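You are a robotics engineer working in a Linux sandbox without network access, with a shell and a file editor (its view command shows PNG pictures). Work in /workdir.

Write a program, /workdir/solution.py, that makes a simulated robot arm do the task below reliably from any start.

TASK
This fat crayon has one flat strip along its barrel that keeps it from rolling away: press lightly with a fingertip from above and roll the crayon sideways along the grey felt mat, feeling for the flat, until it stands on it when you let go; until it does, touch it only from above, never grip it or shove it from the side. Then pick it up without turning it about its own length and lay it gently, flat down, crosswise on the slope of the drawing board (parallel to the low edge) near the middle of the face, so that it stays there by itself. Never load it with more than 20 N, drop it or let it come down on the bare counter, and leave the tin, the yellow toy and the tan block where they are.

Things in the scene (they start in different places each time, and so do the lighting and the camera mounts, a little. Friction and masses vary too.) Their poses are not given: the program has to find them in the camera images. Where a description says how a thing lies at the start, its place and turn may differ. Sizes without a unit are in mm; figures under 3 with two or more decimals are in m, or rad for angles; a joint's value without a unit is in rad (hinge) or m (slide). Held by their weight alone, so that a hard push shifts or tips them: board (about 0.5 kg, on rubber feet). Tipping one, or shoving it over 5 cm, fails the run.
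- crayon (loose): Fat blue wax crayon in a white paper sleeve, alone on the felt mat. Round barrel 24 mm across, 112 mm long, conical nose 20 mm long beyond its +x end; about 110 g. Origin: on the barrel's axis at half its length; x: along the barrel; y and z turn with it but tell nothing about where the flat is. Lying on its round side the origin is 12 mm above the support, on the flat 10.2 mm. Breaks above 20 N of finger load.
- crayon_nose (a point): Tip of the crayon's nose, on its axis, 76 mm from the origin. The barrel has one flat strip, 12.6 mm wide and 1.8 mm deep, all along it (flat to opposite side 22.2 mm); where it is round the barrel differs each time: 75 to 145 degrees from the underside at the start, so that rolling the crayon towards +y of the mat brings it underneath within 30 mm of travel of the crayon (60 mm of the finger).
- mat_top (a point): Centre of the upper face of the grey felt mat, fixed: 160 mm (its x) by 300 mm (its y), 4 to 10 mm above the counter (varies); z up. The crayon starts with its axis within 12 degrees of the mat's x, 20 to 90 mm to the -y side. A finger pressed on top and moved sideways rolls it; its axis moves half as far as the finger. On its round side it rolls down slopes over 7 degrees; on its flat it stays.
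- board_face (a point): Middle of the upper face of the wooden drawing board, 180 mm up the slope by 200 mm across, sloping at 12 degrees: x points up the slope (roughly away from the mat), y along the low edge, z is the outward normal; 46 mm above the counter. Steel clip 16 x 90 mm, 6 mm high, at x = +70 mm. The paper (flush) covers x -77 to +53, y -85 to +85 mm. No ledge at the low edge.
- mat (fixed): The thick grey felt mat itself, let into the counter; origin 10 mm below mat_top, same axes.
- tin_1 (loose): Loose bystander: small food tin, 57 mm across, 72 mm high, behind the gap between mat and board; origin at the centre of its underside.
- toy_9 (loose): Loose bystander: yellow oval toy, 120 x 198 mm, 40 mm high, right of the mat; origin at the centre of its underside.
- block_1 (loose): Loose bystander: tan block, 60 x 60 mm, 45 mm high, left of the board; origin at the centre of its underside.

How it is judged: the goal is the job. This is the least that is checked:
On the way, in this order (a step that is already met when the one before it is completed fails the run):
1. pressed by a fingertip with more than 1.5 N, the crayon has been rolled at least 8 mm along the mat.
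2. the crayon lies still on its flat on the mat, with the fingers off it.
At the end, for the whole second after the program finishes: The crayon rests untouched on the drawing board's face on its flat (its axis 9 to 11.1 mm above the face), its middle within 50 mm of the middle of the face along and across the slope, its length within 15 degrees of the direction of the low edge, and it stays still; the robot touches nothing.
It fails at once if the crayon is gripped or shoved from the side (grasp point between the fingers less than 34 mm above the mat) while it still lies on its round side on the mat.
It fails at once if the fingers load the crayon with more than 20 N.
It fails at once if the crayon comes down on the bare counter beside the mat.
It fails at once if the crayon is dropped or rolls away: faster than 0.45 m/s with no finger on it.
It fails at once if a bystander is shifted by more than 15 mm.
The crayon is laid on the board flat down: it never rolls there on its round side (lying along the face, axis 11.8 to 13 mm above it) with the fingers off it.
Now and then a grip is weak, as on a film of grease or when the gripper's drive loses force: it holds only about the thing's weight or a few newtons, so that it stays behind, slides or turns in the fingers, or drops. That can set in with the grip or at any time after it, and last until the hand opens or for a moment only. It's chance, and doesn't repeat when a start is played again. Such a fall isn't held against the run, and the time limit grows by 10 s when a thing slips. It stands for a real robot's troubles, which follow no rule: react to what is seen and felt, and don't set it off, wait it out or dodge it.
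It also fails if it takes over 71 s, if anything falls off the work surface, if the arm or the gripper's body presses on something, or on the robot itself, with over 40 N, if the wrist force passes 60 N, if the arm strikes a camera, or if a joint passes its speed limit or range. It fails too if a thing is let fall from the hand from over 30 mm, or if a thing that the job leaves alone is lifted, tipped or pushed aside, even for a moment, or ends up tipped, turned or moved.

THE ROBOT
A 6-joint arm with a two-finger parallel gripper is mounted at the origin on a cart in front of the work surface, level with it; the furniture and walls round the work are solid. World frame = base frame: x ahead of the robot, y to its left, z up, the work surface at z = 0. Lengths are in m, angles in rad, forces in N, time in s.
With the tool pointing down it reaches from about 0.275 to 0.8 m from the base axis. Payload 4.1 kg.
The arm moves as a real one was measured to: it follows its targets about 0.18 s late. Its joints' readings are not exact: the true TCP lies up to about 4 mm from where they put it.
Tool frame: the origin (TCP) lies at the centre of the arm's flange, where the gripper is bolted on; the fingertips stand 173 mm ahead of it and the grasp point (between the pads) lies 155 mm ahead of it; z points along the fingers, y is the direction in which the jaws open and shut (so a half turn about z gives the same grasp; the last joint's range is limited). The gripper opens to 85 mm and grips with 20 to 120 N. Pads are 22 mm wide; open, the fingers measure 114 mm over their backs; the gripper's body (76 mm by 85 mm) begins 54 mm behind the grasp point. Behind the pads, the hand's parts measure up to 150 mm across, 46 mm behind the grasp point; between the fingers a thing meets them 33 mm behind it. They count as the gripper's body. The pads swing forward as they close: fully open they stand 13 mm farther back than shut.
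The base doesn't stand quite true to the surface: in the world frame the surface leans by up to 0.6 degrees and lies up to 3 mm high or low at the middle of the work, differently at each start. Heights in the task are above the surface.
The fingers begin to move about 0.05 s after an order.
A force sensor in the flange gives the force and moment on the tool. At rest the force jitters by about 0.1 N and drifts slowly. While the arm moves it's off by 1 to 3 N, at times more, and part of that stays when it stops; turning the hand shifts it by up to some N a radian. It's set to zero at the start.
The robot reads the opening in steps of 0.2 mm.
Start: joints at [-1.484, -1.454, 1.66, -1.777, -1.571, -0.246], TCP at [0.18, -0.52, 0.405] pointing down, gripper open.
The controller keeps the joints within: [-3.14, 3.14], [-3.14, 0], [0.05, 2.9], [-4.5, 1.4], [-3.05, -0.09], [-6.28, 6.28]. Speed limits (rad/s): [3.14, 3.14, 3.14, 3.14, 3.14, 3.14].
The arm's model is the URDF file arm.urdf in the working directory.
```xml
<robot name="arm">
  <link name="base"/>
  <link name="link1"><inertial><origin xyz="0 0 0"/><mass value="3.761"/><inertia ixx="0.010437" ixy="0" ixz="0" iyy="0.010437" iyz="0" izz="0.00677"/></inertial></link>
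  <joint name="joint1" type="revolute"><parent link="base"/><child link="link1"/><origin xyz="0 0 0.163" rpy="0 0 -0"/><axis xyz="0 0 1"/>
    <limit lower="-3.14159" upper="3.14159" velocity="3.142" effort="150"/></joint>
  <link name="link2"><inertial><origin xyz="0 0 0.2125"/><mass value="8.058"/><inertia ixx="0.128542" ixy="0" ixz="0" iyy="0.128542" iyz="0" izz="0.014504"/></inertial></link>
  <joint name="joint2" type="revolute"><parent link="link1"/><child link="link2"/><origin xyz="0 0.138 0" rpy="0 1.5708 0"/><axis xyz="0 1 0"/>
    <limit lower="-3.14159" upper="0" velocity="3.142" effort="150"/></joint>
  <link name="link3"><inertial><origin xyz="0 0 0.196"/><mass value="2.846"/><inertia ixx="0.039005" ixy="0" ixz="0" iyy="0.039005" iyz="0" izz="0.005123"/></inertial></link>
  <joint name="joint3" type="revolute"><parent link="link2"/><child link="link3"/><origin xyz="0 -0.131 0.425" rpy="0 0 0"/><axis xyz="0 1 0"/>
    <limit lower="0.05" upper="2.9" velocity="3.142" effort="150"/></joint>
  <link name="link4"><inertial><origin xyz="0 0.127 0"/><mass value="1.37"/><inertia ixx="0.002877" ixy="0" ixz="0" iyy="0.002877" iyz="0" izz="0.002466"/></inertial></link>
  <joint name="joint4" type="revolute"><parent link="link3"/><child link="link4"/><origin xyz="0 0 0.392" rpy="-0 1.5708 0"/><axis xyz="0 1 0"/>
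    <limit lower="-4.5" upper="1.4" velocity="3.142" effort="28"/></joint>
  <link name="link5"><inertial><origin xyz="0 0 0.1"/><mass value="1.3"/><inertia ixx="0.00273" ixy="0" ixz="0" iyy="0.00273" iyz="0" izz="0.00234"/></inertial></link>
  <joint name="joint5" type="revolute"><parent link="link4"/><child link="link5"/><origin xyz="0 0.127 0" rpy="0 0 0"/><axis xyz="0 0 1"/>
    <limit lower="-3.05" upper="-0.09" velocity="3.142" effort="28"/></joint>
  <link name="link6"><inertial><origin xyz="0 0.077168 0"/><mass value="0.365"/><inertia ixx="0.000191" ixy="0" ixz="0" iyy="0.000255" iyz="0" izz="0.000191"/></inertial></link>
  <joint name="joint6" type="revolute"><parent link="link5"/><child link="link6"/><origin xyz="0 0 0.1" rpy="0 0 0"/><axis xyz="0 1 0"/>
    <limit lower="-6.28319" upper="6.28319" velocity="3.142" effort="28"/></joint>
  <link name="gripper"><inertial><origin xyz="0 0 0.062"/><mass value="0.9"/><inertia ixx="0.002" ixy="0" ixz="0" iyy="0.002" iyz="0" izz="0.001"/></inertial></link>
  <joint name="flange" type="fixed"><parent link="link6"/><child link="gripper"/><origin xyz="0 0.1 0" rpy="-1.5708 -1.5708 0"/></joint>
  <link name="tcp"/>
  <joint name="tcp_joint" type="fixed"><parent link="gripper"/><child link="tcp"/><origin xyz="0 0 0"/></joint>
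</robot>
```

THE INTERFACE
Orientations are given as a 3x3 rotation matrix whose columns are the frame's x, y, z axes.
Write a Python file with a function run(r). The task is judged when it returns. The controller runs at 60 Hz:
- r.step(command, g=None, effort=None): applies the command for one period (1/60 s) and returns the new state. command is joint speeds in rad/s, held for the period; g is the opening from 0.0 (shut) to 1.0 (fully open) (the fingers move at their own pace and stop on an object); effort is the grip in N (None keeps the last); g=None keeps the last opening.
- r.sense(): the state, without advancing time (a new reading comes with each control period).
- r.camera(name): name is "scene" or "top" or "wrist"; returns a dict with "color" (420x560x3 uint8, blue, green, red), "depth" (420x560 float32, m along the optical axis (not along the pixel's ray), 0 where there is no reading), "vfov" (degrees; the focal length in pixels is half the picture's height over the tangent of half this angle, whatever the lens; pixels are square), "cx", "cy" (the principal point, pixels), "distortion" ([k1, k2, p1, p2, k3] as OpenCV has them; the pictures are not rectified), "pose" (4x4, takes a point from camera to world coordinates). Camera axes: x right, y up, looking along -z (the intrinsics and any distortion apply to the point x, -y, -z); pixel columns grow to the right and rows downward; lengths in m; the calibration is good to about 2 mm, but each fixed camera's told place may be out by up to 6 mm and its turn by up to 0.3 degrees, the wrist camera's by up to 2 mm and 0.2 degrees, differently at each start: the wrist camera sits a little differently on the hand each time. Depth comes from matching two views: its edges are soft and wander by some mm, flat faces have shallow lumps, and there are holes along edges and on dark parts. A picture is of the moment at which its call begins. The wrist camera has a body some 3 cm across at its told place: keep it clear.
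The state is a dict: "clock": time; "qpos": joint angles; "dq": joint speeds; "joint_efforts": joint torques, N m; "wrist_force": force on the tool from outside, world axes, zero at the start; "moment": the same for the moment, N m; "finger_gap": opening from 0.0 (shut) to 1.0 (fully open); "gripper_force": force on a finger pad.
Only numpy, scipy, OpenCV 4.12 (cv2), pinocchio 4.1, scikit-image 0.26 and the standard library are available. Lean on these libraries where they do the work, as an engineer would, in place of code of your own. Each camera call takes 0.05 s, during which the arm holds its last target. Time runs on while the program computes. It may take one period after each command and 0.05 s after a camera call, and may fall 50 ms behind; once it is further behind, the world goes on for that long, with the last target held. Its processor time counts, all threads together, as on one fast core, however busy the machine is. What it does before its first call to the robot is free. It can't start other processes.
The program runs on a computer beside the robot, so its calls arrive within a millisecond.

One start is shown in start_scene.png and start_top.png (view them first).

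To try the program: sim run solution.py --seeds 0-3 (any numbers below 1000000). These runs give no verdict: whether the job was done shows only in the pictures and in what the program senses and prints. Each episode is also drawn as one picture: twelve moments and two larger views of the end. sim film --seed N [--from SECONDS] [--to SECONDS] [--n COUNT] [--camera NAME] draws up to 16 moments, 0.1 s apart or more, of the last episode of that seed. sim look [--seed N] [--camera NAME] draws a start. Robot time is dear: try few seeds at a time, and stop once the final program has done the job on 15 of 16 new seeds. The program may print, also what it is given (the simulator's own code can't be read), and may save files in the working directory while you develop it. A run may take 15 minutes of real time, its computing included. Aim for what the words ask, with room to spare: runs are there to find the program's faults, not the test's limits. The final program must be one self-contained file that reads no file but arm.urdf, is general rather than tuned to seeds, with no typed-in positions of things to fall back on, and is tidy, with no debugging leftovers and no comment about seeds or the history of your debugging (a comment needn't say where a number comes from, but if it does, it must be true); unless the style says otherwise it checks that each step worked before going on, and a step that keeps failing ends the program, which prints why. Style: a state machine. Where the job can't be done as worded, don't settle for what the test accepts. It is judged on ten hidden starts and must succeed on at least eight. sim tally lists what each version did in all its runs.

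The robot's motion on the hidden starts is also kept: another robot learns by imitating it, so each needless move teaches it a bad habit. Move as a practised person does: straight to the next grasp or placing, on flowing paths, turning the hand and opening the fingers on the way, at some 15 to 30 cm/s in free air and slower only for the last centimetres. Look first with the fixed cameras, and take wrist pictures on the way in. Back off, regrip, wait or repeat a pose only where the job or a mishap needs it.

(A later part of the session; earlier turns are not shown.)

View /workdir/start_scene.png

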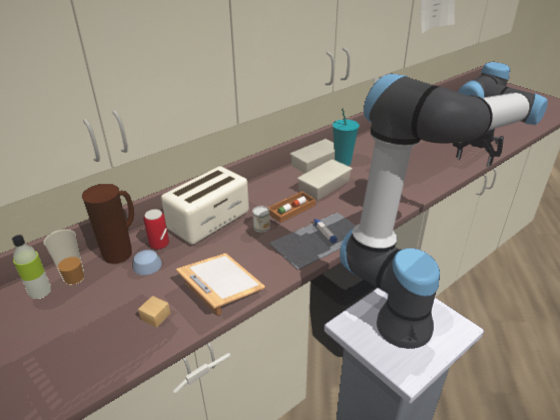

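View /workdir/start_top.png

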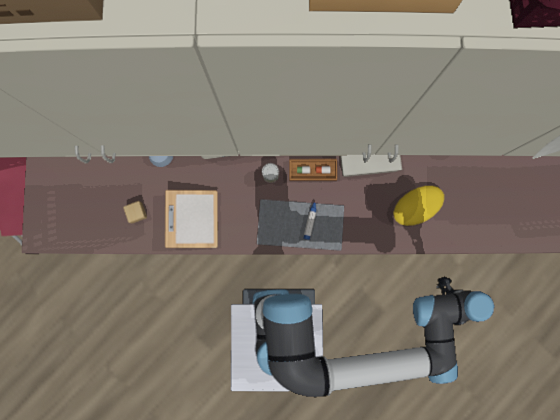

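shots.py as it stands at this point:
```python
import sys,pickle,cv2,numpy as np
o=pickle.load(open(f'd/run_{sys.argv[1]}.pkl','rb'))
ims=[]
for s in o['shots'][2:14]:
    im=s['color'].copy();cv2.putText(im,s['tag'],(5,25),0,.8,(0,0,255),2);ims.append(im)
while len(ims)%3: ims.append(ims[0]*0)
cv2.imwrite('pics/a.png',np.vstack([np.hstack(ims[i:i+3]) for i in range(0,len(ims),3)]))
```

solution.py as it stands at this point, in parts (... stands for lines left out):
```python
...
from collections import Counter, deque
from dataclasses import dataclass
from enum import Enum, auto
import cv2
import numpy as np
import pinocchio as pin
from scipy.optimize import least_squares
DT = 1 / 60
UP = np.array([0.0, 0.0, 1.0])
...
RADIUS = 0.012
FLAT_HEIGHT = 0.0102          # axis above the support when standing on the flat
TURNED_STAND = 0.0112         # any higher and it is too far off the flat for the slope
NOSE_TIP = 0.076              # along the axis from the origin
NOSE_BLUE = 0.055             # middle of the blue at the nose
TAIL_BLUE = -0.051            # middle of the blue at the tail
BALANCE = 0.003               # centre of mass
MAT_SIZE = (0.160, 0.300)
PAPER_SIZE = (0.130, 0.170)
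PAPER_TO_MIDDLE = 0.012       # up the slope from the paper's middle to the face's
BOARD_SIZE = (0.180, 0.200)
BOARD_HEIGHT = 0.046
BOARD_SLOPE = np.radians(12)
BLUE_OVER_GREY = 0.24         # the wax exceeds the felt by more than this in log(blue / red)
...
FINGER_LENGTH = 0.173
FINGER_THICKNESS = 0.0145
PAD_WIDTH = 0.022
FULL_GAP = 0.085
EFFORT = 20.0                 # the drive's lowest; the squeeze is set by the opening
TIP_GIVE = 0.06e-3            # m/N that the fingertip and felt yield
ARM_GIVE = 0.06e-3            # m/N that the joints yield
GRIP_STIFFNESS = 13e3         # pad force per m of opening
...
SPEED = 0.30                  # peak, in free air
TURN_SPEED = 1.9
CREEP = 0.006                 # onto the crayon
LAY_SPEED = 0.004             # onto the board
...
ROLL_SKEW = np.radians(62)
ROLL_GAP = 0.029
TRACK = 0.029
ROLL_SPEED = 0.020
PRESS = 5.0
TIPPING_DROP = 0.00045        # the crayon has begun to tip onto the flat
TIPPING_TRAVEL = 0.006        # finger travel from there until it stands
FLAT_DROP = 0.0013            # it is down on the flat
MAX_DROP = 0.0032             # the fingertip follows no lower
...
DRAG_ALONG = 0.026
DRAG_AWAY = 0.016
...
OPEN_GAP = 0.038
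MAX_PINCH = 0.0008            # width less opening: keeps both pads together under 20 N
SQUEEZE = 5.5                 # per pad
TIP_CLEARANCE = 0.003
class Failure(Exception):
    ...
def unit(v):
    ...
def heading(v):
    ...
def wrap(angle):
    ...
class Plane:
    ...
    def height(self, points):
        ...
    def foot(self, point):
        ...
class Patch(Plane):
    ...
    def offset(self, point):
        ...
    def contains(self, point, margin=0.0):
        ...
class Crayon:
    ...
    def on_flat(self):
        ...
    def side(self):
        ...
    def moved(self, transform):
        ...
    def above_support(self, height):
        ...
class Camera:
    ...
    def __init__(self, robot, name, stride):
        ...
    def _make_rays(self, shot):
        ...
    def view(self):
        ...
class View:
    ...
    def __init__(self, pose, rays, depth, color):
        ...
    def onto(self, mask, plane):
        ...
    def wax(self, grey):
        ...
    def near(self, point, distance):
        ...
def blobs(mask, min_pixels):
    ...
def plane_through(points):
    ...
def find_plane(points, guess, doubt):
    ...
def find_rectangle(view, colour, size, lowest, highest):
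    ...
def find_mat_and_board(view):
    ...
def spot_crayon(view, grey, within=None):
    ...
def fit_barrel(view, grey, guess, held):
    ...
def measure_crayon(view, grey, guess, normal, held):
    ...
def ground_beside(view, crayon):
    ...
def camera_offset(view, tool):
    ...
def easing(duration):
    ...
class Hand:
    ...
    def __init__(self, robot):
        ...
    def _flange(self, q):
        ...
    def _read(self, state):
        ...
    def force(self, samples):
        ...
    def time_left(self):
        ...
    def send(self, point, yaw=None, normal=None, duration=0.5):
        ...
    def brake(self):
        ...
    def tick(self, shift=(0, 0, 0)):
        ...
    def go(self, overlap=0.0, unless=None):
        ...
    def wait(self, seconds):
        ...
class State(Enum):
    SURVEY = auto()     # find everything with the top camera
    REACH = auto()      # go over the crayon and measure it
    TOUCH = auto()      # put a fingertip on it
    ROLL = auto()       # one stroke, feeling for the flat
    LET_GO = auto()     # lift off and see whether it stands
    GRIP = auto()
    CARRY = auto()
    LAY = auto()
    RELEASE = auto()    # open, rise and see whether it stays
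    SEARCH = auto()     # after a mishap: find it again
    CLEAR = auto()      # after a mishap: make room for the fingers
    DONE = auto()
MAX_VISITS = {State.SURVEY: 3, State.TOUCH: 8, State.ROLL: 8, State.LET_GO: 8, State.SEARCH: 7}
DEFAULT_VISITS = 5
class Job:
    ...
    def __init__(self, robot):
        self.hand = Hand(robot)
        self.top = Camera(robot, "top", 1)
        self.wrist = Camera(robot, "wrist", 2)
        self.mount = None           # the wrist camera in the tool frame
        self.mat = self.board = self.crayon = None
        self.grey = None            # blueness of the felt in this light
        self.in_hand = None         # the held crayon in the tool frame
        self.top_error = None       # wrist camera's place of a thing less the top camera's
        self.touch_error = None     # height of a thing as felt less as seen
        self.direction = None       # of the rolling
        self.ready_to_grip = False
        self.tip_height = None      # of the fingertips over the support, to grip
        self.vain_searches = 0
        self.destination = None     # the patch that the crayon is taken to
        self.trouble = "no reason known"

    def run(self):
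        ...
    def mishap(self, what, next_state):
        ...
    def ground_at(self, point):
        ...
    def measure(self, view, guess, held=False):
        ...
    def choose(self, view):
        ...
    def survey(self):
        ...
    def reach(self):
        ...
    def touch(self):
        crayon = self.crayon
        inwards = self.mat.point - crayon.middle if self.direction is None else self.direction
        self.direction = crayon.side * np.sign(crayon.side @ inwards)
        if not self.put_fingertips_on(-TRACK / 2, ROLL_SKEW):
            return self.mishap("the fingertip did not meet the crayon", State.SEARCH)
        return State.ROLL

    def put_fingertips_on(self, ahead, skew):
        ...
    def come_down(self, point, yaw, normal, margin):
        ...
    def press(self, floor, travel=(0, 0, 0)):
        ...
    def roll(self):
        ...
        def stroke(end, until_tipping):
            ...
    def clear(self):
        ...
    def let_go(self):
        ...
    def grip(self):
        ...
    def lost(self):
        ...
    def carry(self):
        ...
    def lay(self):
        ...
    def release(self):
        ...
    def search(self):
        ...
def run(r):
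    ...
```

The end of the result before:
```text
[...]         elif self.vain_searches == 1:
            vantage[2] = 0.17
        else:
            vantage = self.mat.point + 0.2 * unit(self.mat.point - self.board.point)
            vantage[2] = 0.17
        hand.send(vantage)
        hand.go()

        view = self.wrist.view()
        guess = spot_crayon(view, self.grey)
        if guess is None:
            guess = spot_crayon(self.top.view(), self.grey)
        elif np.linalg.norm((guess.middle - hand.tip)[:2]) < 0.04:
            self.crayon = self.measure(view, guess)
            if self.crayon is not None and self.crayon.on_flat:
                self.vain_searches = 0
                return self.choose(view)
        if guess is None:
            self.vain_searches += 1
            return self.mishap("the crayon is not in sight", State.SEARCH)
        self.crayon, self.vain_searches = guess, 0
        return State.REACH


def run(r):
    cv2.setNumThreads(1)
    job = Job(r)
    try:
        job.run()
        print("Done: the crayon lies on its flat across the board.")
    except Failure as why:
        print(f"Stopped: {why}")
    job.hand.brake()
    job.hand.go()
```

```bash
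cd /workdir; python3 - <<'E'
s=open('solution.py').read()
a='''        inwards = self.mat.point - crayon.middle if self.direction is None else self.direction
        self.direction = crayon.side * np.sign(crayon.side @ inwards)
'''
b='''        if self.direction is None or not self.mat.contains(crayon.middle + 2 * TRACK * self.direction):
            self.direction = self.mat.point - crayon.middle
        self.direction = crayon.side * np.sign(crayon.side @ self.direction)
'''
assert a in s; s=s.replace(a,b)
s=s.replace('''        if self.direction is None or not self.mat.contains(crayon.middle + 2 * TRACK * self.direction):
''','''        if (self.direction is None
                or not self.mat.contains(crayon.middle + 2 * TRACK * self.direction)):
''')
s=s.replace("self.direction = None       # of the rolling","self.direction = None       # of the rolling or dragging")
open('solution.py','w').write(s)
E
(cat solution.py; cat <<'E'
def run(r):
    j=Job(r); st=j.survey()
    if st is not State.REACH: print('BAD'); return
    m=j.mat; ac=m.across*np.sign(m.across[1]); c=j.crayon
    print('OK y_on_mat %.0f x_on_mat %.0f yaw_on_mat %.1f grey %.2f board'%((c.middle-m.point)@ac*1e3,(c.middle-m.point)@np.cross(ac,UP)*1e3,np.degrees(np.arcsin(c.axis@ac)),j.grey),np.round(j.board.point[:2],3),np.round(j.board.normal[:2],2),'nose',np.round(c.axis[0],2),'mount',np.round(j.mount[:2,3]*1e3,1))
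E
) > surv.py; sim run surv.py --seeds 200-223 | grep -E "OK|BAD|rror|view|seen"
```

```text
    OK y_on_mat -53 x_on_mat 5 yaw_on_mat -2.8 grey 0.06 board [0.434 0.218] [-0.05 -0.2 ] nose 0.99 mount [ 79.2 -18.6]
    OK y_on_mat -53 x_on_mat 5 yaw_on_mat 0.6 grey 0.07 board [0.472 0.219] [-0.04 -0.2 ] nose 1.0 mount [ 79.7 -18.6]
    OK y_on_mat -59 x_on_mat -2 yaw_on_mat 7.7 grey 0.04 board [0.451 0.209] [ 0.   -0.21] nose 0.98 mount [ 81.1 -18.3]
    OK y_on_mat -31 x_on_mat -1 yaw_on_mat -1.4 grey 0.05 board [0.472 0.266] [ 0.02 -0.21] nose 1.0 mount [ 80.2 -19.5]
    OK y_on_mat -76 x_on_mat -9 yaw_on_mat -5.4 grey 0.09 board [0.471 0.294] [-0.04 -0.2 ] nose 0.99 mount [ 79.7 -18.5]
    OK y_on_mat -82 x_on_mat 2 yaw_on_mat -9.5 grey 0.05 board [0.445 0.158] [-0.01 -0.21] nose 0.97 mount [ 77.9 -18. ]
    OK y_on_mat -82 x_on_mat 13 yaw_on_mat 7.8 grey 0.04 board [0.464 0.192] [ 0.03 -0.21] nose 1.0 mount [ 79.  -18.9]
    OK y_on_mat -56 x_on_mat 11 yaw_on_mat -4.6 grey 0.04 board [0.426 0.228] [ 0.   -0.21] nose 1.0 mount [ 78.  -17.9]
    OK y_on_mat -34 x_on_mat 15 yaw_on_mat 9.9 grey 0.08 board [0.457 0.216] [-0.05 -0.2 ] nose 0.98 mount [ 78.7 -19.9]
    OK y_on_mat -37 x_on_mat -4 yaw_on_mat 4.1 grey 0.06 board [0.446 0.241] [-0.05 -0.2 ] nose 1.0 mount [ 79.2 -18.6]
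    OK y_on_mat -49 x_on_mat -11 yaw_on_mat -0.6 grey 0.01 board [0.44  0.337] [ 0.03 -0.21] nose 1.0 mount [ 80.7 -20.2]
    OK y_on_mat -21 x_on_mat -1 yaw_on_mat 1.8 grey 0.08 board [0.448 0.345] [-0.   -0.21] nose 1.0 mount [ 78.5 -18.7]
    OK y_on_mat -80 x_on_mat -5 yaw_on_mat 3.0 grey 0.04 board [0.448 0.261] [ 0.   -0.21] nose 0.99 mount [ 81.3 -18.1]
    OK y_on_mat -33 x_on_mat -0 yaw_on_mat -9.5 grey 0.06 board [0.424 0.221] [-0.02 -0.21] nose 0.98 mount [ 80.1 -19.3]
    OK y_on_mat -33 x_on_mat 1 yaw_on_mat -10.8 grey 0.05 board [0.448 0.236] [ 0.03 -0.21] nose 1.0 mount [ 78.8 -19.4]
    OK y_on_mat -84 x_on_mat 4 yaw_on_mat 1.5 grey 0.03 board [0.451 0.244] [-0.03 -0.21] nose 0.99 mount [ 78.8 -19. ]
    OK y_on_mat -22 x_on_mat 7 yaw_on_mat -0.5 grey 0.07 board [0.428 0.127] [ 0.01 -0.21] nose 1.0 mount [ 78.3 -20. ]
    OK y_on_mat -26 x_on_mat -1 yaw_on_mat 5.3 grey 0.05 board [0.452 0.314] [ 0.03 -0.21] nose 0.99 mount [ 79.9 -19.9]
    OK y_on_mat -72 x_on_mat -5 yaw_on_mat -9.3 grey 0.08 board [0.452 0.246] [-0.02 -0.21] nose 0.99 mount [ 79.4 -20. ]
    OK y_on_mat -34 x_on_mat -4 yaw_on_mat -7.7 grey 0.02 board [0.444 0.285] [-0.01 -0.21] nose 1.0 mount [ 79.  -19.3]
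    OK y_on_mat -37 x_on_mat -1 yaw_on_mat 10.1 grey -0.02 board [0.441 0.337] [ 0.03 -0.21] nose 0.96 mount [ 79.1 -17.7]
    OK y_on_mat -29 x_on_mat -1 yaw_on_mat -6.9 grey 0.06 board [0.454 0.168] [-0.02 -0.21] nose 1.0 mount [ 78.6 -18.8]
    OK y_on_mat -85 x_on_mat 13 yaw_on_mat 1.1 grey 0.02 board [0.45  0.241] [-0.02 -0.21] nose 0.99 mount [ 80.4 -20.2]
    OK y_on_mat -76 x_on_mat 8 yaw_on_mat 3.4 grey 0.03 board [0.457 0.146] [ 0.04 -0.2 ] nose 1.0 mount [ 80.6 -19.5]
```

```bash
cd /workdir; sim run solution.py --seeds 1000-1007 > v1.txt; awk '/^seed .*: /{printf "\n%s",$0;next} /peaks/{sub(/.*\{/," {");printf "%s\n   ",$0;next} /printed/{next} {gsub(/^ +/,"");printf "%s | ",$0}' v1.txt
```

```text

seed 1000: ran (16.42 s) {'wrist_N': 6.48, 'joint_speed': 0.58}
   0.0 s  SURVEY | 0.0 s  REACH | 2.5 s  TOUCH | 4.2 s  ROLL | 7.1 s  LET_GO | 8.2 s  GRIP | 9.4 s  CARRY | 12.1 s  LAY | 13.7 s  RELEASE | Done: the crayon lies on its flat across the board. | 
seed 1001: ran (15.05 s) {'wrist_N': 5.49, 'joint_speed': 0.57}
   0.0 s  SURVEY | 0.0 s  REACH | 2.1 s  TOUCH | 3.5 s  ROLL | 5.8 s  LET_GO | 6.9 s  GRIP | 8.1 s  CARRY | 10.9 s  LAY | 12.3 s  RELEASE | Done: the crayon lies on its flat across the board. | 
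seed 1002: ran (16.53 s) {'wrist_N': 6.12, 'joint_speed': 0.58}
   0.0 s  SURVEY | 0.0 s  REACH | 2.1 s  TOUCH | 3.9 s  ROLL | 7.3 s  LET_GO | 8.4 s  GRIP | 9.6 s  CARRY | 12.3 s  LAY | 13.8 s  RELEASE | Done: the crayon lies on its flat across the board. | 
seed 1003: ran (16.38 s) {'wrist_N': 6.46, 'joint_speed': 0.58}
   0.0 s  SURVEY | 0.0 s  REACH | 2.3 s  TOUCH | 3.8 s  ROLL | 7.3 s  LET_GO | 8.5 s  GRIP | 9.7 s  CARRY | 12.1 s  LAY | 13.6 s  RELEASE | Done: the crayon lies on its flat across the board. | 
seed 1004: ran (15.75 s) {'wrist_N': 6.87, 'joint_speed': 0.57}
   0.0 s  SURVEY | 0.0 s  REACH | 2.3 s  TOUCH | 4.1 s  ROLL | 6.5 s  LET_GO | 7.7 s  GRIP | 8.9 s  CARRY | 11.5 s  LAY | 13.0 s  RELEASE | Done: the crayon lies on its flat across the board. | 
seed 1005: ran (16.43 s) {'wrist_N': 6.58, 'joint_speed': 0.58}
   0.0 s  SURVEY | 0.0 s  REACH | 2.7 s  TOUCH | 4.4 s  ROLL | 7.6 s  LET_GO | 8.8 s  GRIP | 10.0 s  CARRY | 12.2 s  LAY | 13.7 s  RELEASE | Done: the crayon lies on its flat across the board. | 
seed 1006: ran (15.57 s) {'wrist_N': 6.01, 'joint_speed': 0.58}
   0.0 s  SURVEY | 0.0 s  REACH | 1.9 s  TOUCH | 3.3 s  ROLL | 6.3 s  LET_GO | 7.5 s  GRIP | 8.7 s  CARRY | 11.3 s  LAY | 12.8 s  RELEASE | Done: the crayon lies on its flat across the board. | 
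seed 1007: ran (15.13 s) {'wrist_N': 6.5, 'joint_speed': 0.57}
   0.0 s  SURVEY | 0.0 s  REACH | 2.2 s  TOUCH | 3.7 s  ROLL | 6.2 s  LET_GO | 7.3 s  GRIP | 8.6 s  CARRY | 10.9 s  LAY | 12.4 s  RELEASE | Done: the crayon lies on its flat across the board. | 
seed 1000 drawn, picture: /workdir/pics/film_54_1000.png
seed 1001 drawn, picture: /workdir/pics/film_54_1001.png
seed 1002 drawn, picture: /workdir/pics/film_54_1002.png
seed 1003 drawn, picture: /workdir/pics/film_54_1003.png
seed 1004 drawn, picture: /workdir/pics/film_54_1004.png
seed 1005 drawn, picture: /workdir/pics/film_54_1005.png
seed 1006 drawn, picture: /workdir/pics/film_54_1006.png
seed 1007 drawn, picture: /workdir/pics/film_54_1007.png8 run |
```

```bash
cd /workdir; sim run solution.py --seeds 1008-1015 > v2.txt; awk '/drawn/{next} /^seed .*: /{printf "\n%s",$0;next} /peaks/{sub(/.*\{/," {");printf "%s\n   ",$0;next} /printed/{next} {gsub(/^ +/,"");printf "%s | ",$0}' v2.txt
python3 - <<'E'
import cv2,glob,numpy as np
ims=[cv2.resize(cv2.imread(sorted(glob.glob(f'pics/film_*_{s}.png'))[-1])[675:],None,fx=.55,fy=.55) for s in range(1000,1016)]
ims+= [ims[0]*0]*2
cv2.imwrite('pics/a.png',np.vstack([np.hstack(ims[i:i+3]) for i in range(0,18,3)]))
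E
```

View /workdir/pics/a.png

```text

seed 1008: ran (15.58 s) {'wrist_N': 6.19, 'joint_speed': 0.57}
   0.0 s  SURVEY | 0.0 s  REACH | 2.6 s  TOUCH | 4.3 s  ROLL | 6.9 s  LET_GO | 8.0 s  GRIP | 9.2 s  CARRY | 11.4 s  LAY | 12.8 s  RELEASE | Done: the crayon lies on its flat across the board. | 
seed 1009: ran (15.37 s) {'wrist_N': 7.43, 'joint_speed': 0.57}
   0.0 s  SURVEY | 0.0 s  REACH | 2.0 s  TOUCH | 3.7 s  ROLL | 6.0 s  LET_GO | 7.1 s  GRIP | 8.3 s  CARRY | 11.1 s  LAY | 12.6 s  RELEASE | Done: the crayon lies on its flat across the board. | 
seed 1010: ran (15.08 s) {'wrist_N': 6.38, 'joint_speed': 0.57}
   0.0 s  SURVEY | 0.0 s  REACH | 2.7 s  TOUCH | 4.0 s  ROLL | 6.2 s  LET_GO | 7.3 s  GRIP | 8.5 s  CARRY | 10.9 s  LAY | 12.3 s  RELEASE | Done: the crayon lies on its flat across the board. | 
seed 1011: ran (16.75 s) {'wrist_N': 6.76, 'joint_speed': 0.58}
   0.0 s  SURVEY | 0.0 s  REACH | 2.7 s  TOUCH | 4.3 s  ROLL | 7.8 s  LET_GO | 9.0 s  GRIP | 10.2 s  CARRY | 12.5 s  LAY | 14.0 s  RELEASE | Done: the crayon lies on its flat across the board. | 
seed 1012: ran (16.33 s) {'wrist_N': 6.05, 'joint_speed': 0.58}
   0.0 s  SURVEY | 0.0 s  REACH | 2.5 s  TOUCH | 3.9 s  ROLL | 7.4 s  LET_GO | 8.6 s  GRIP | 9.8 s  CARRY | 12.1 s  LAY | 13.6 s  RELEASE | Done: the crayon lies on its flat across the board. | 
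seed 1013: ran (16.48 s) {'wrist_N': 6.46, 'joint_speed': 0.58}
   0.0 s  SURVEY | 0.0 s  REACH | 2.2 s  TOUCH | 3.9 s  ROLL | 7.1 s  LET_GO | 8.2 s  GRIP | 9.5 s  CARRY | 12.3 s  LAY | 13.7 s  RELEASE | Done: the crayon lies on its flat across the board. | 
seed 1014: ran (16.55 s) {'wrist_N': 5.95, 'joint_speed': 0.58}
   0.0 s  SURVEY | 0.0 s  REACH | 2.8 s  TOUCH | 4.4 s  ROLL | 7.3 s  LET_GO | 8.4 s  GRIP | 9.7 s  CARRY | 12.3 s  LAY | 13.8 s  RELEASE | Done: the crayon lies on its flat across the board. | 
seed 1015: ran (15.4 s) {'wrist_N': 6.08, 'joint_speed': 0.57}
   0.0 s  SURVEY | 0.0 s  REACH | 2.3 s  TOUCH | 3.8 s  ROLL | 6.3 s  LET_GO | 7.5 s  GRIP | 8.7 s  CARRY | 11.2 s  LAY | 12.6 s  RELEASE | Done: the crayon lies on its flat across the board. | 8 run |
```

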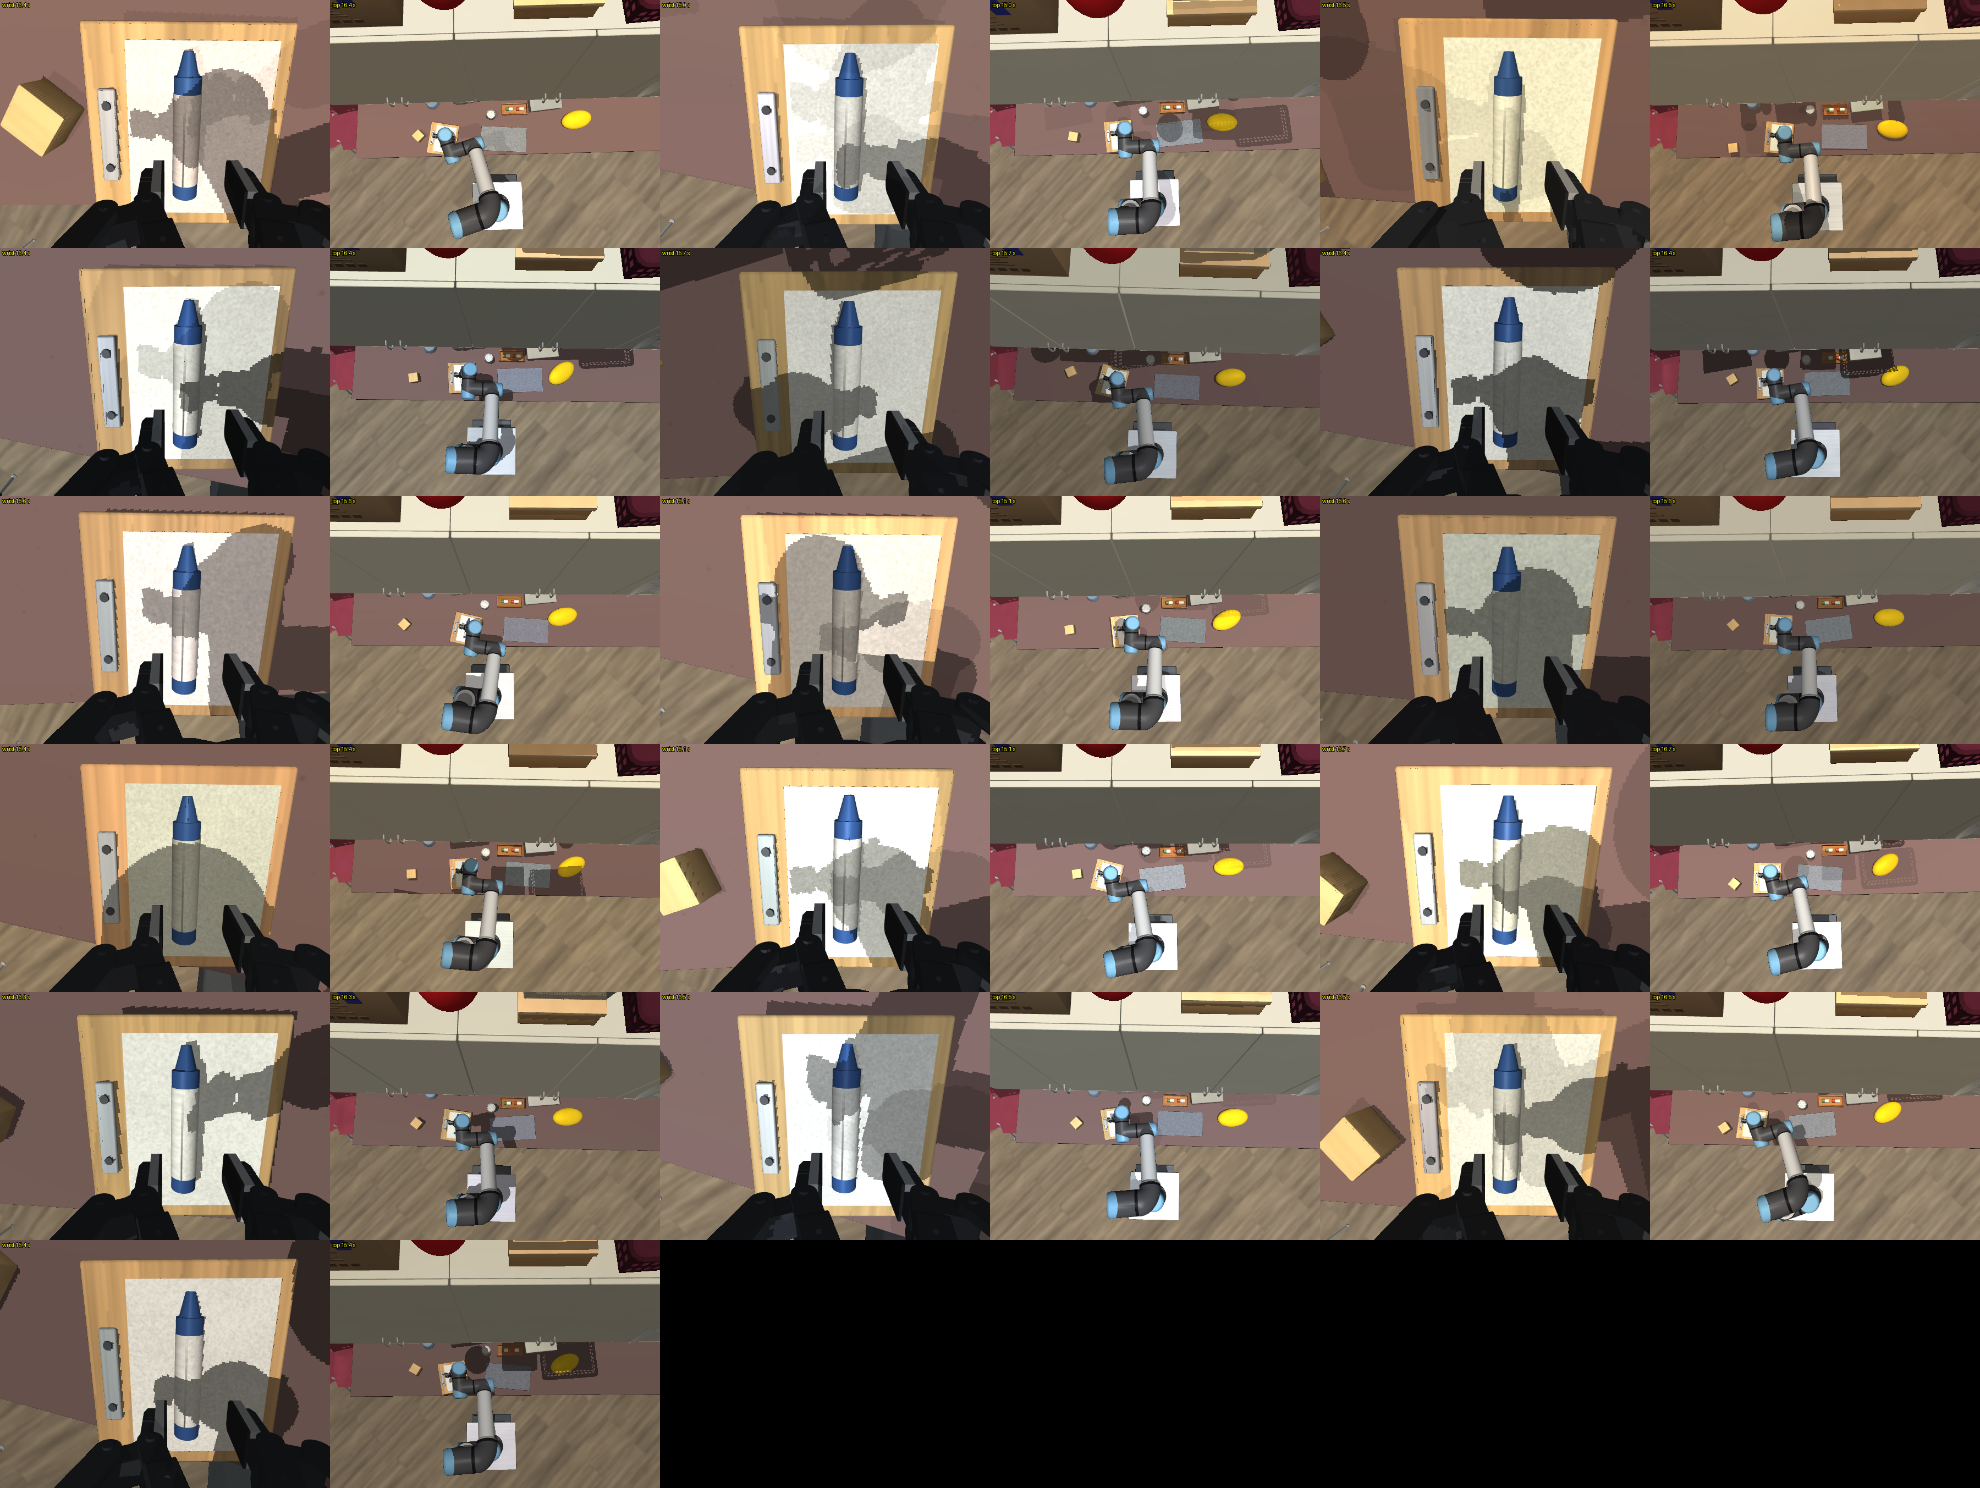

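```bash
cd /workdir; sim tally solution.py; grep -nEi "seed|debug|pickle|open\(" solution.py; mkdir -p dev_scratch; mv d core.py e1*.py e2*.py p[1-4].py v.py v2.py f_*.py fault.py dev.py devtail.py dump.py lib.py lg.py shots.py blue.py prof.py surv.py t_*.py *.txt dev_scratch/; ls
```

```text
versions 1-3: 6 runs
version 4, dev.py: 2 runs, on seeds 1-2; peak wrist force 10 N, highest fall 0 mm, largest shift of a thing to be left alone 0 mm
version 5, dev.py: 6 runs, on seeds 3-8; peak wrist force 11 N, highest fall 0 mm, largest shift of a thing to be left alone 0 mm
version 6, f_counter.py: 1 runs, on seeds 12; peak wrist force 6 N, highest fall 47 mm, largest shift of a thing to be left alone 0 mm
version 7, f_board.py: 1 runs, on seeds 13; peak wrist force 6 N, highest fall 22 mm, largest shift of a thing to be left alone 0 mm
version 8, f_stay.py: 1 runs, on seeds 10; peak wrist force 8 N, highest fall 0 mm, largest shift of a thing to be left alone 0 mm
version 9, f_mat.py: 1 runs, on seeds 11; peak wrist force 10 N, highest fall 19 mm, largest shift of a thing to be left alone 0 mm
version 10, f_board.py: 1 runs, on seeds 13; peak wrist force 12 N, highest fall 22 mm, largest shift of a thing to be left alone 0 mm
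version 11, f_counter.py: 1 runs, on seeds 12; peak wrist force 12 N, highest fall 47 mm, largest shift of a thing to be left alone 0 mm
version 12, f_late.py: 1 runs, on seeds 14; peak wrist force 11 N, highest fall 20 mm, largest shift of a thing to be left alone 0 mm
version 13, f_round.py: 1 runs, on seeds 15; peak wrist force 11 N, highest fall 0 mm, largest shift of a thing to be left alone 0 mm
version 14, surv.py: 24 runs, on seeds 200-223; peak wrist force 0 N, highest fall 0 mm, largest shift of a thing to be left alone 0 mm
version 15, solution.py as it stands: 16 runs, on seeds 1000-1015; peak wrist force 7 N, highest fall 0 mm, largest shift of a thing to be left alone 0 mm
arm.urdf
dev_scratch
pics
solution.py
start_scene.png
start_top.png
```

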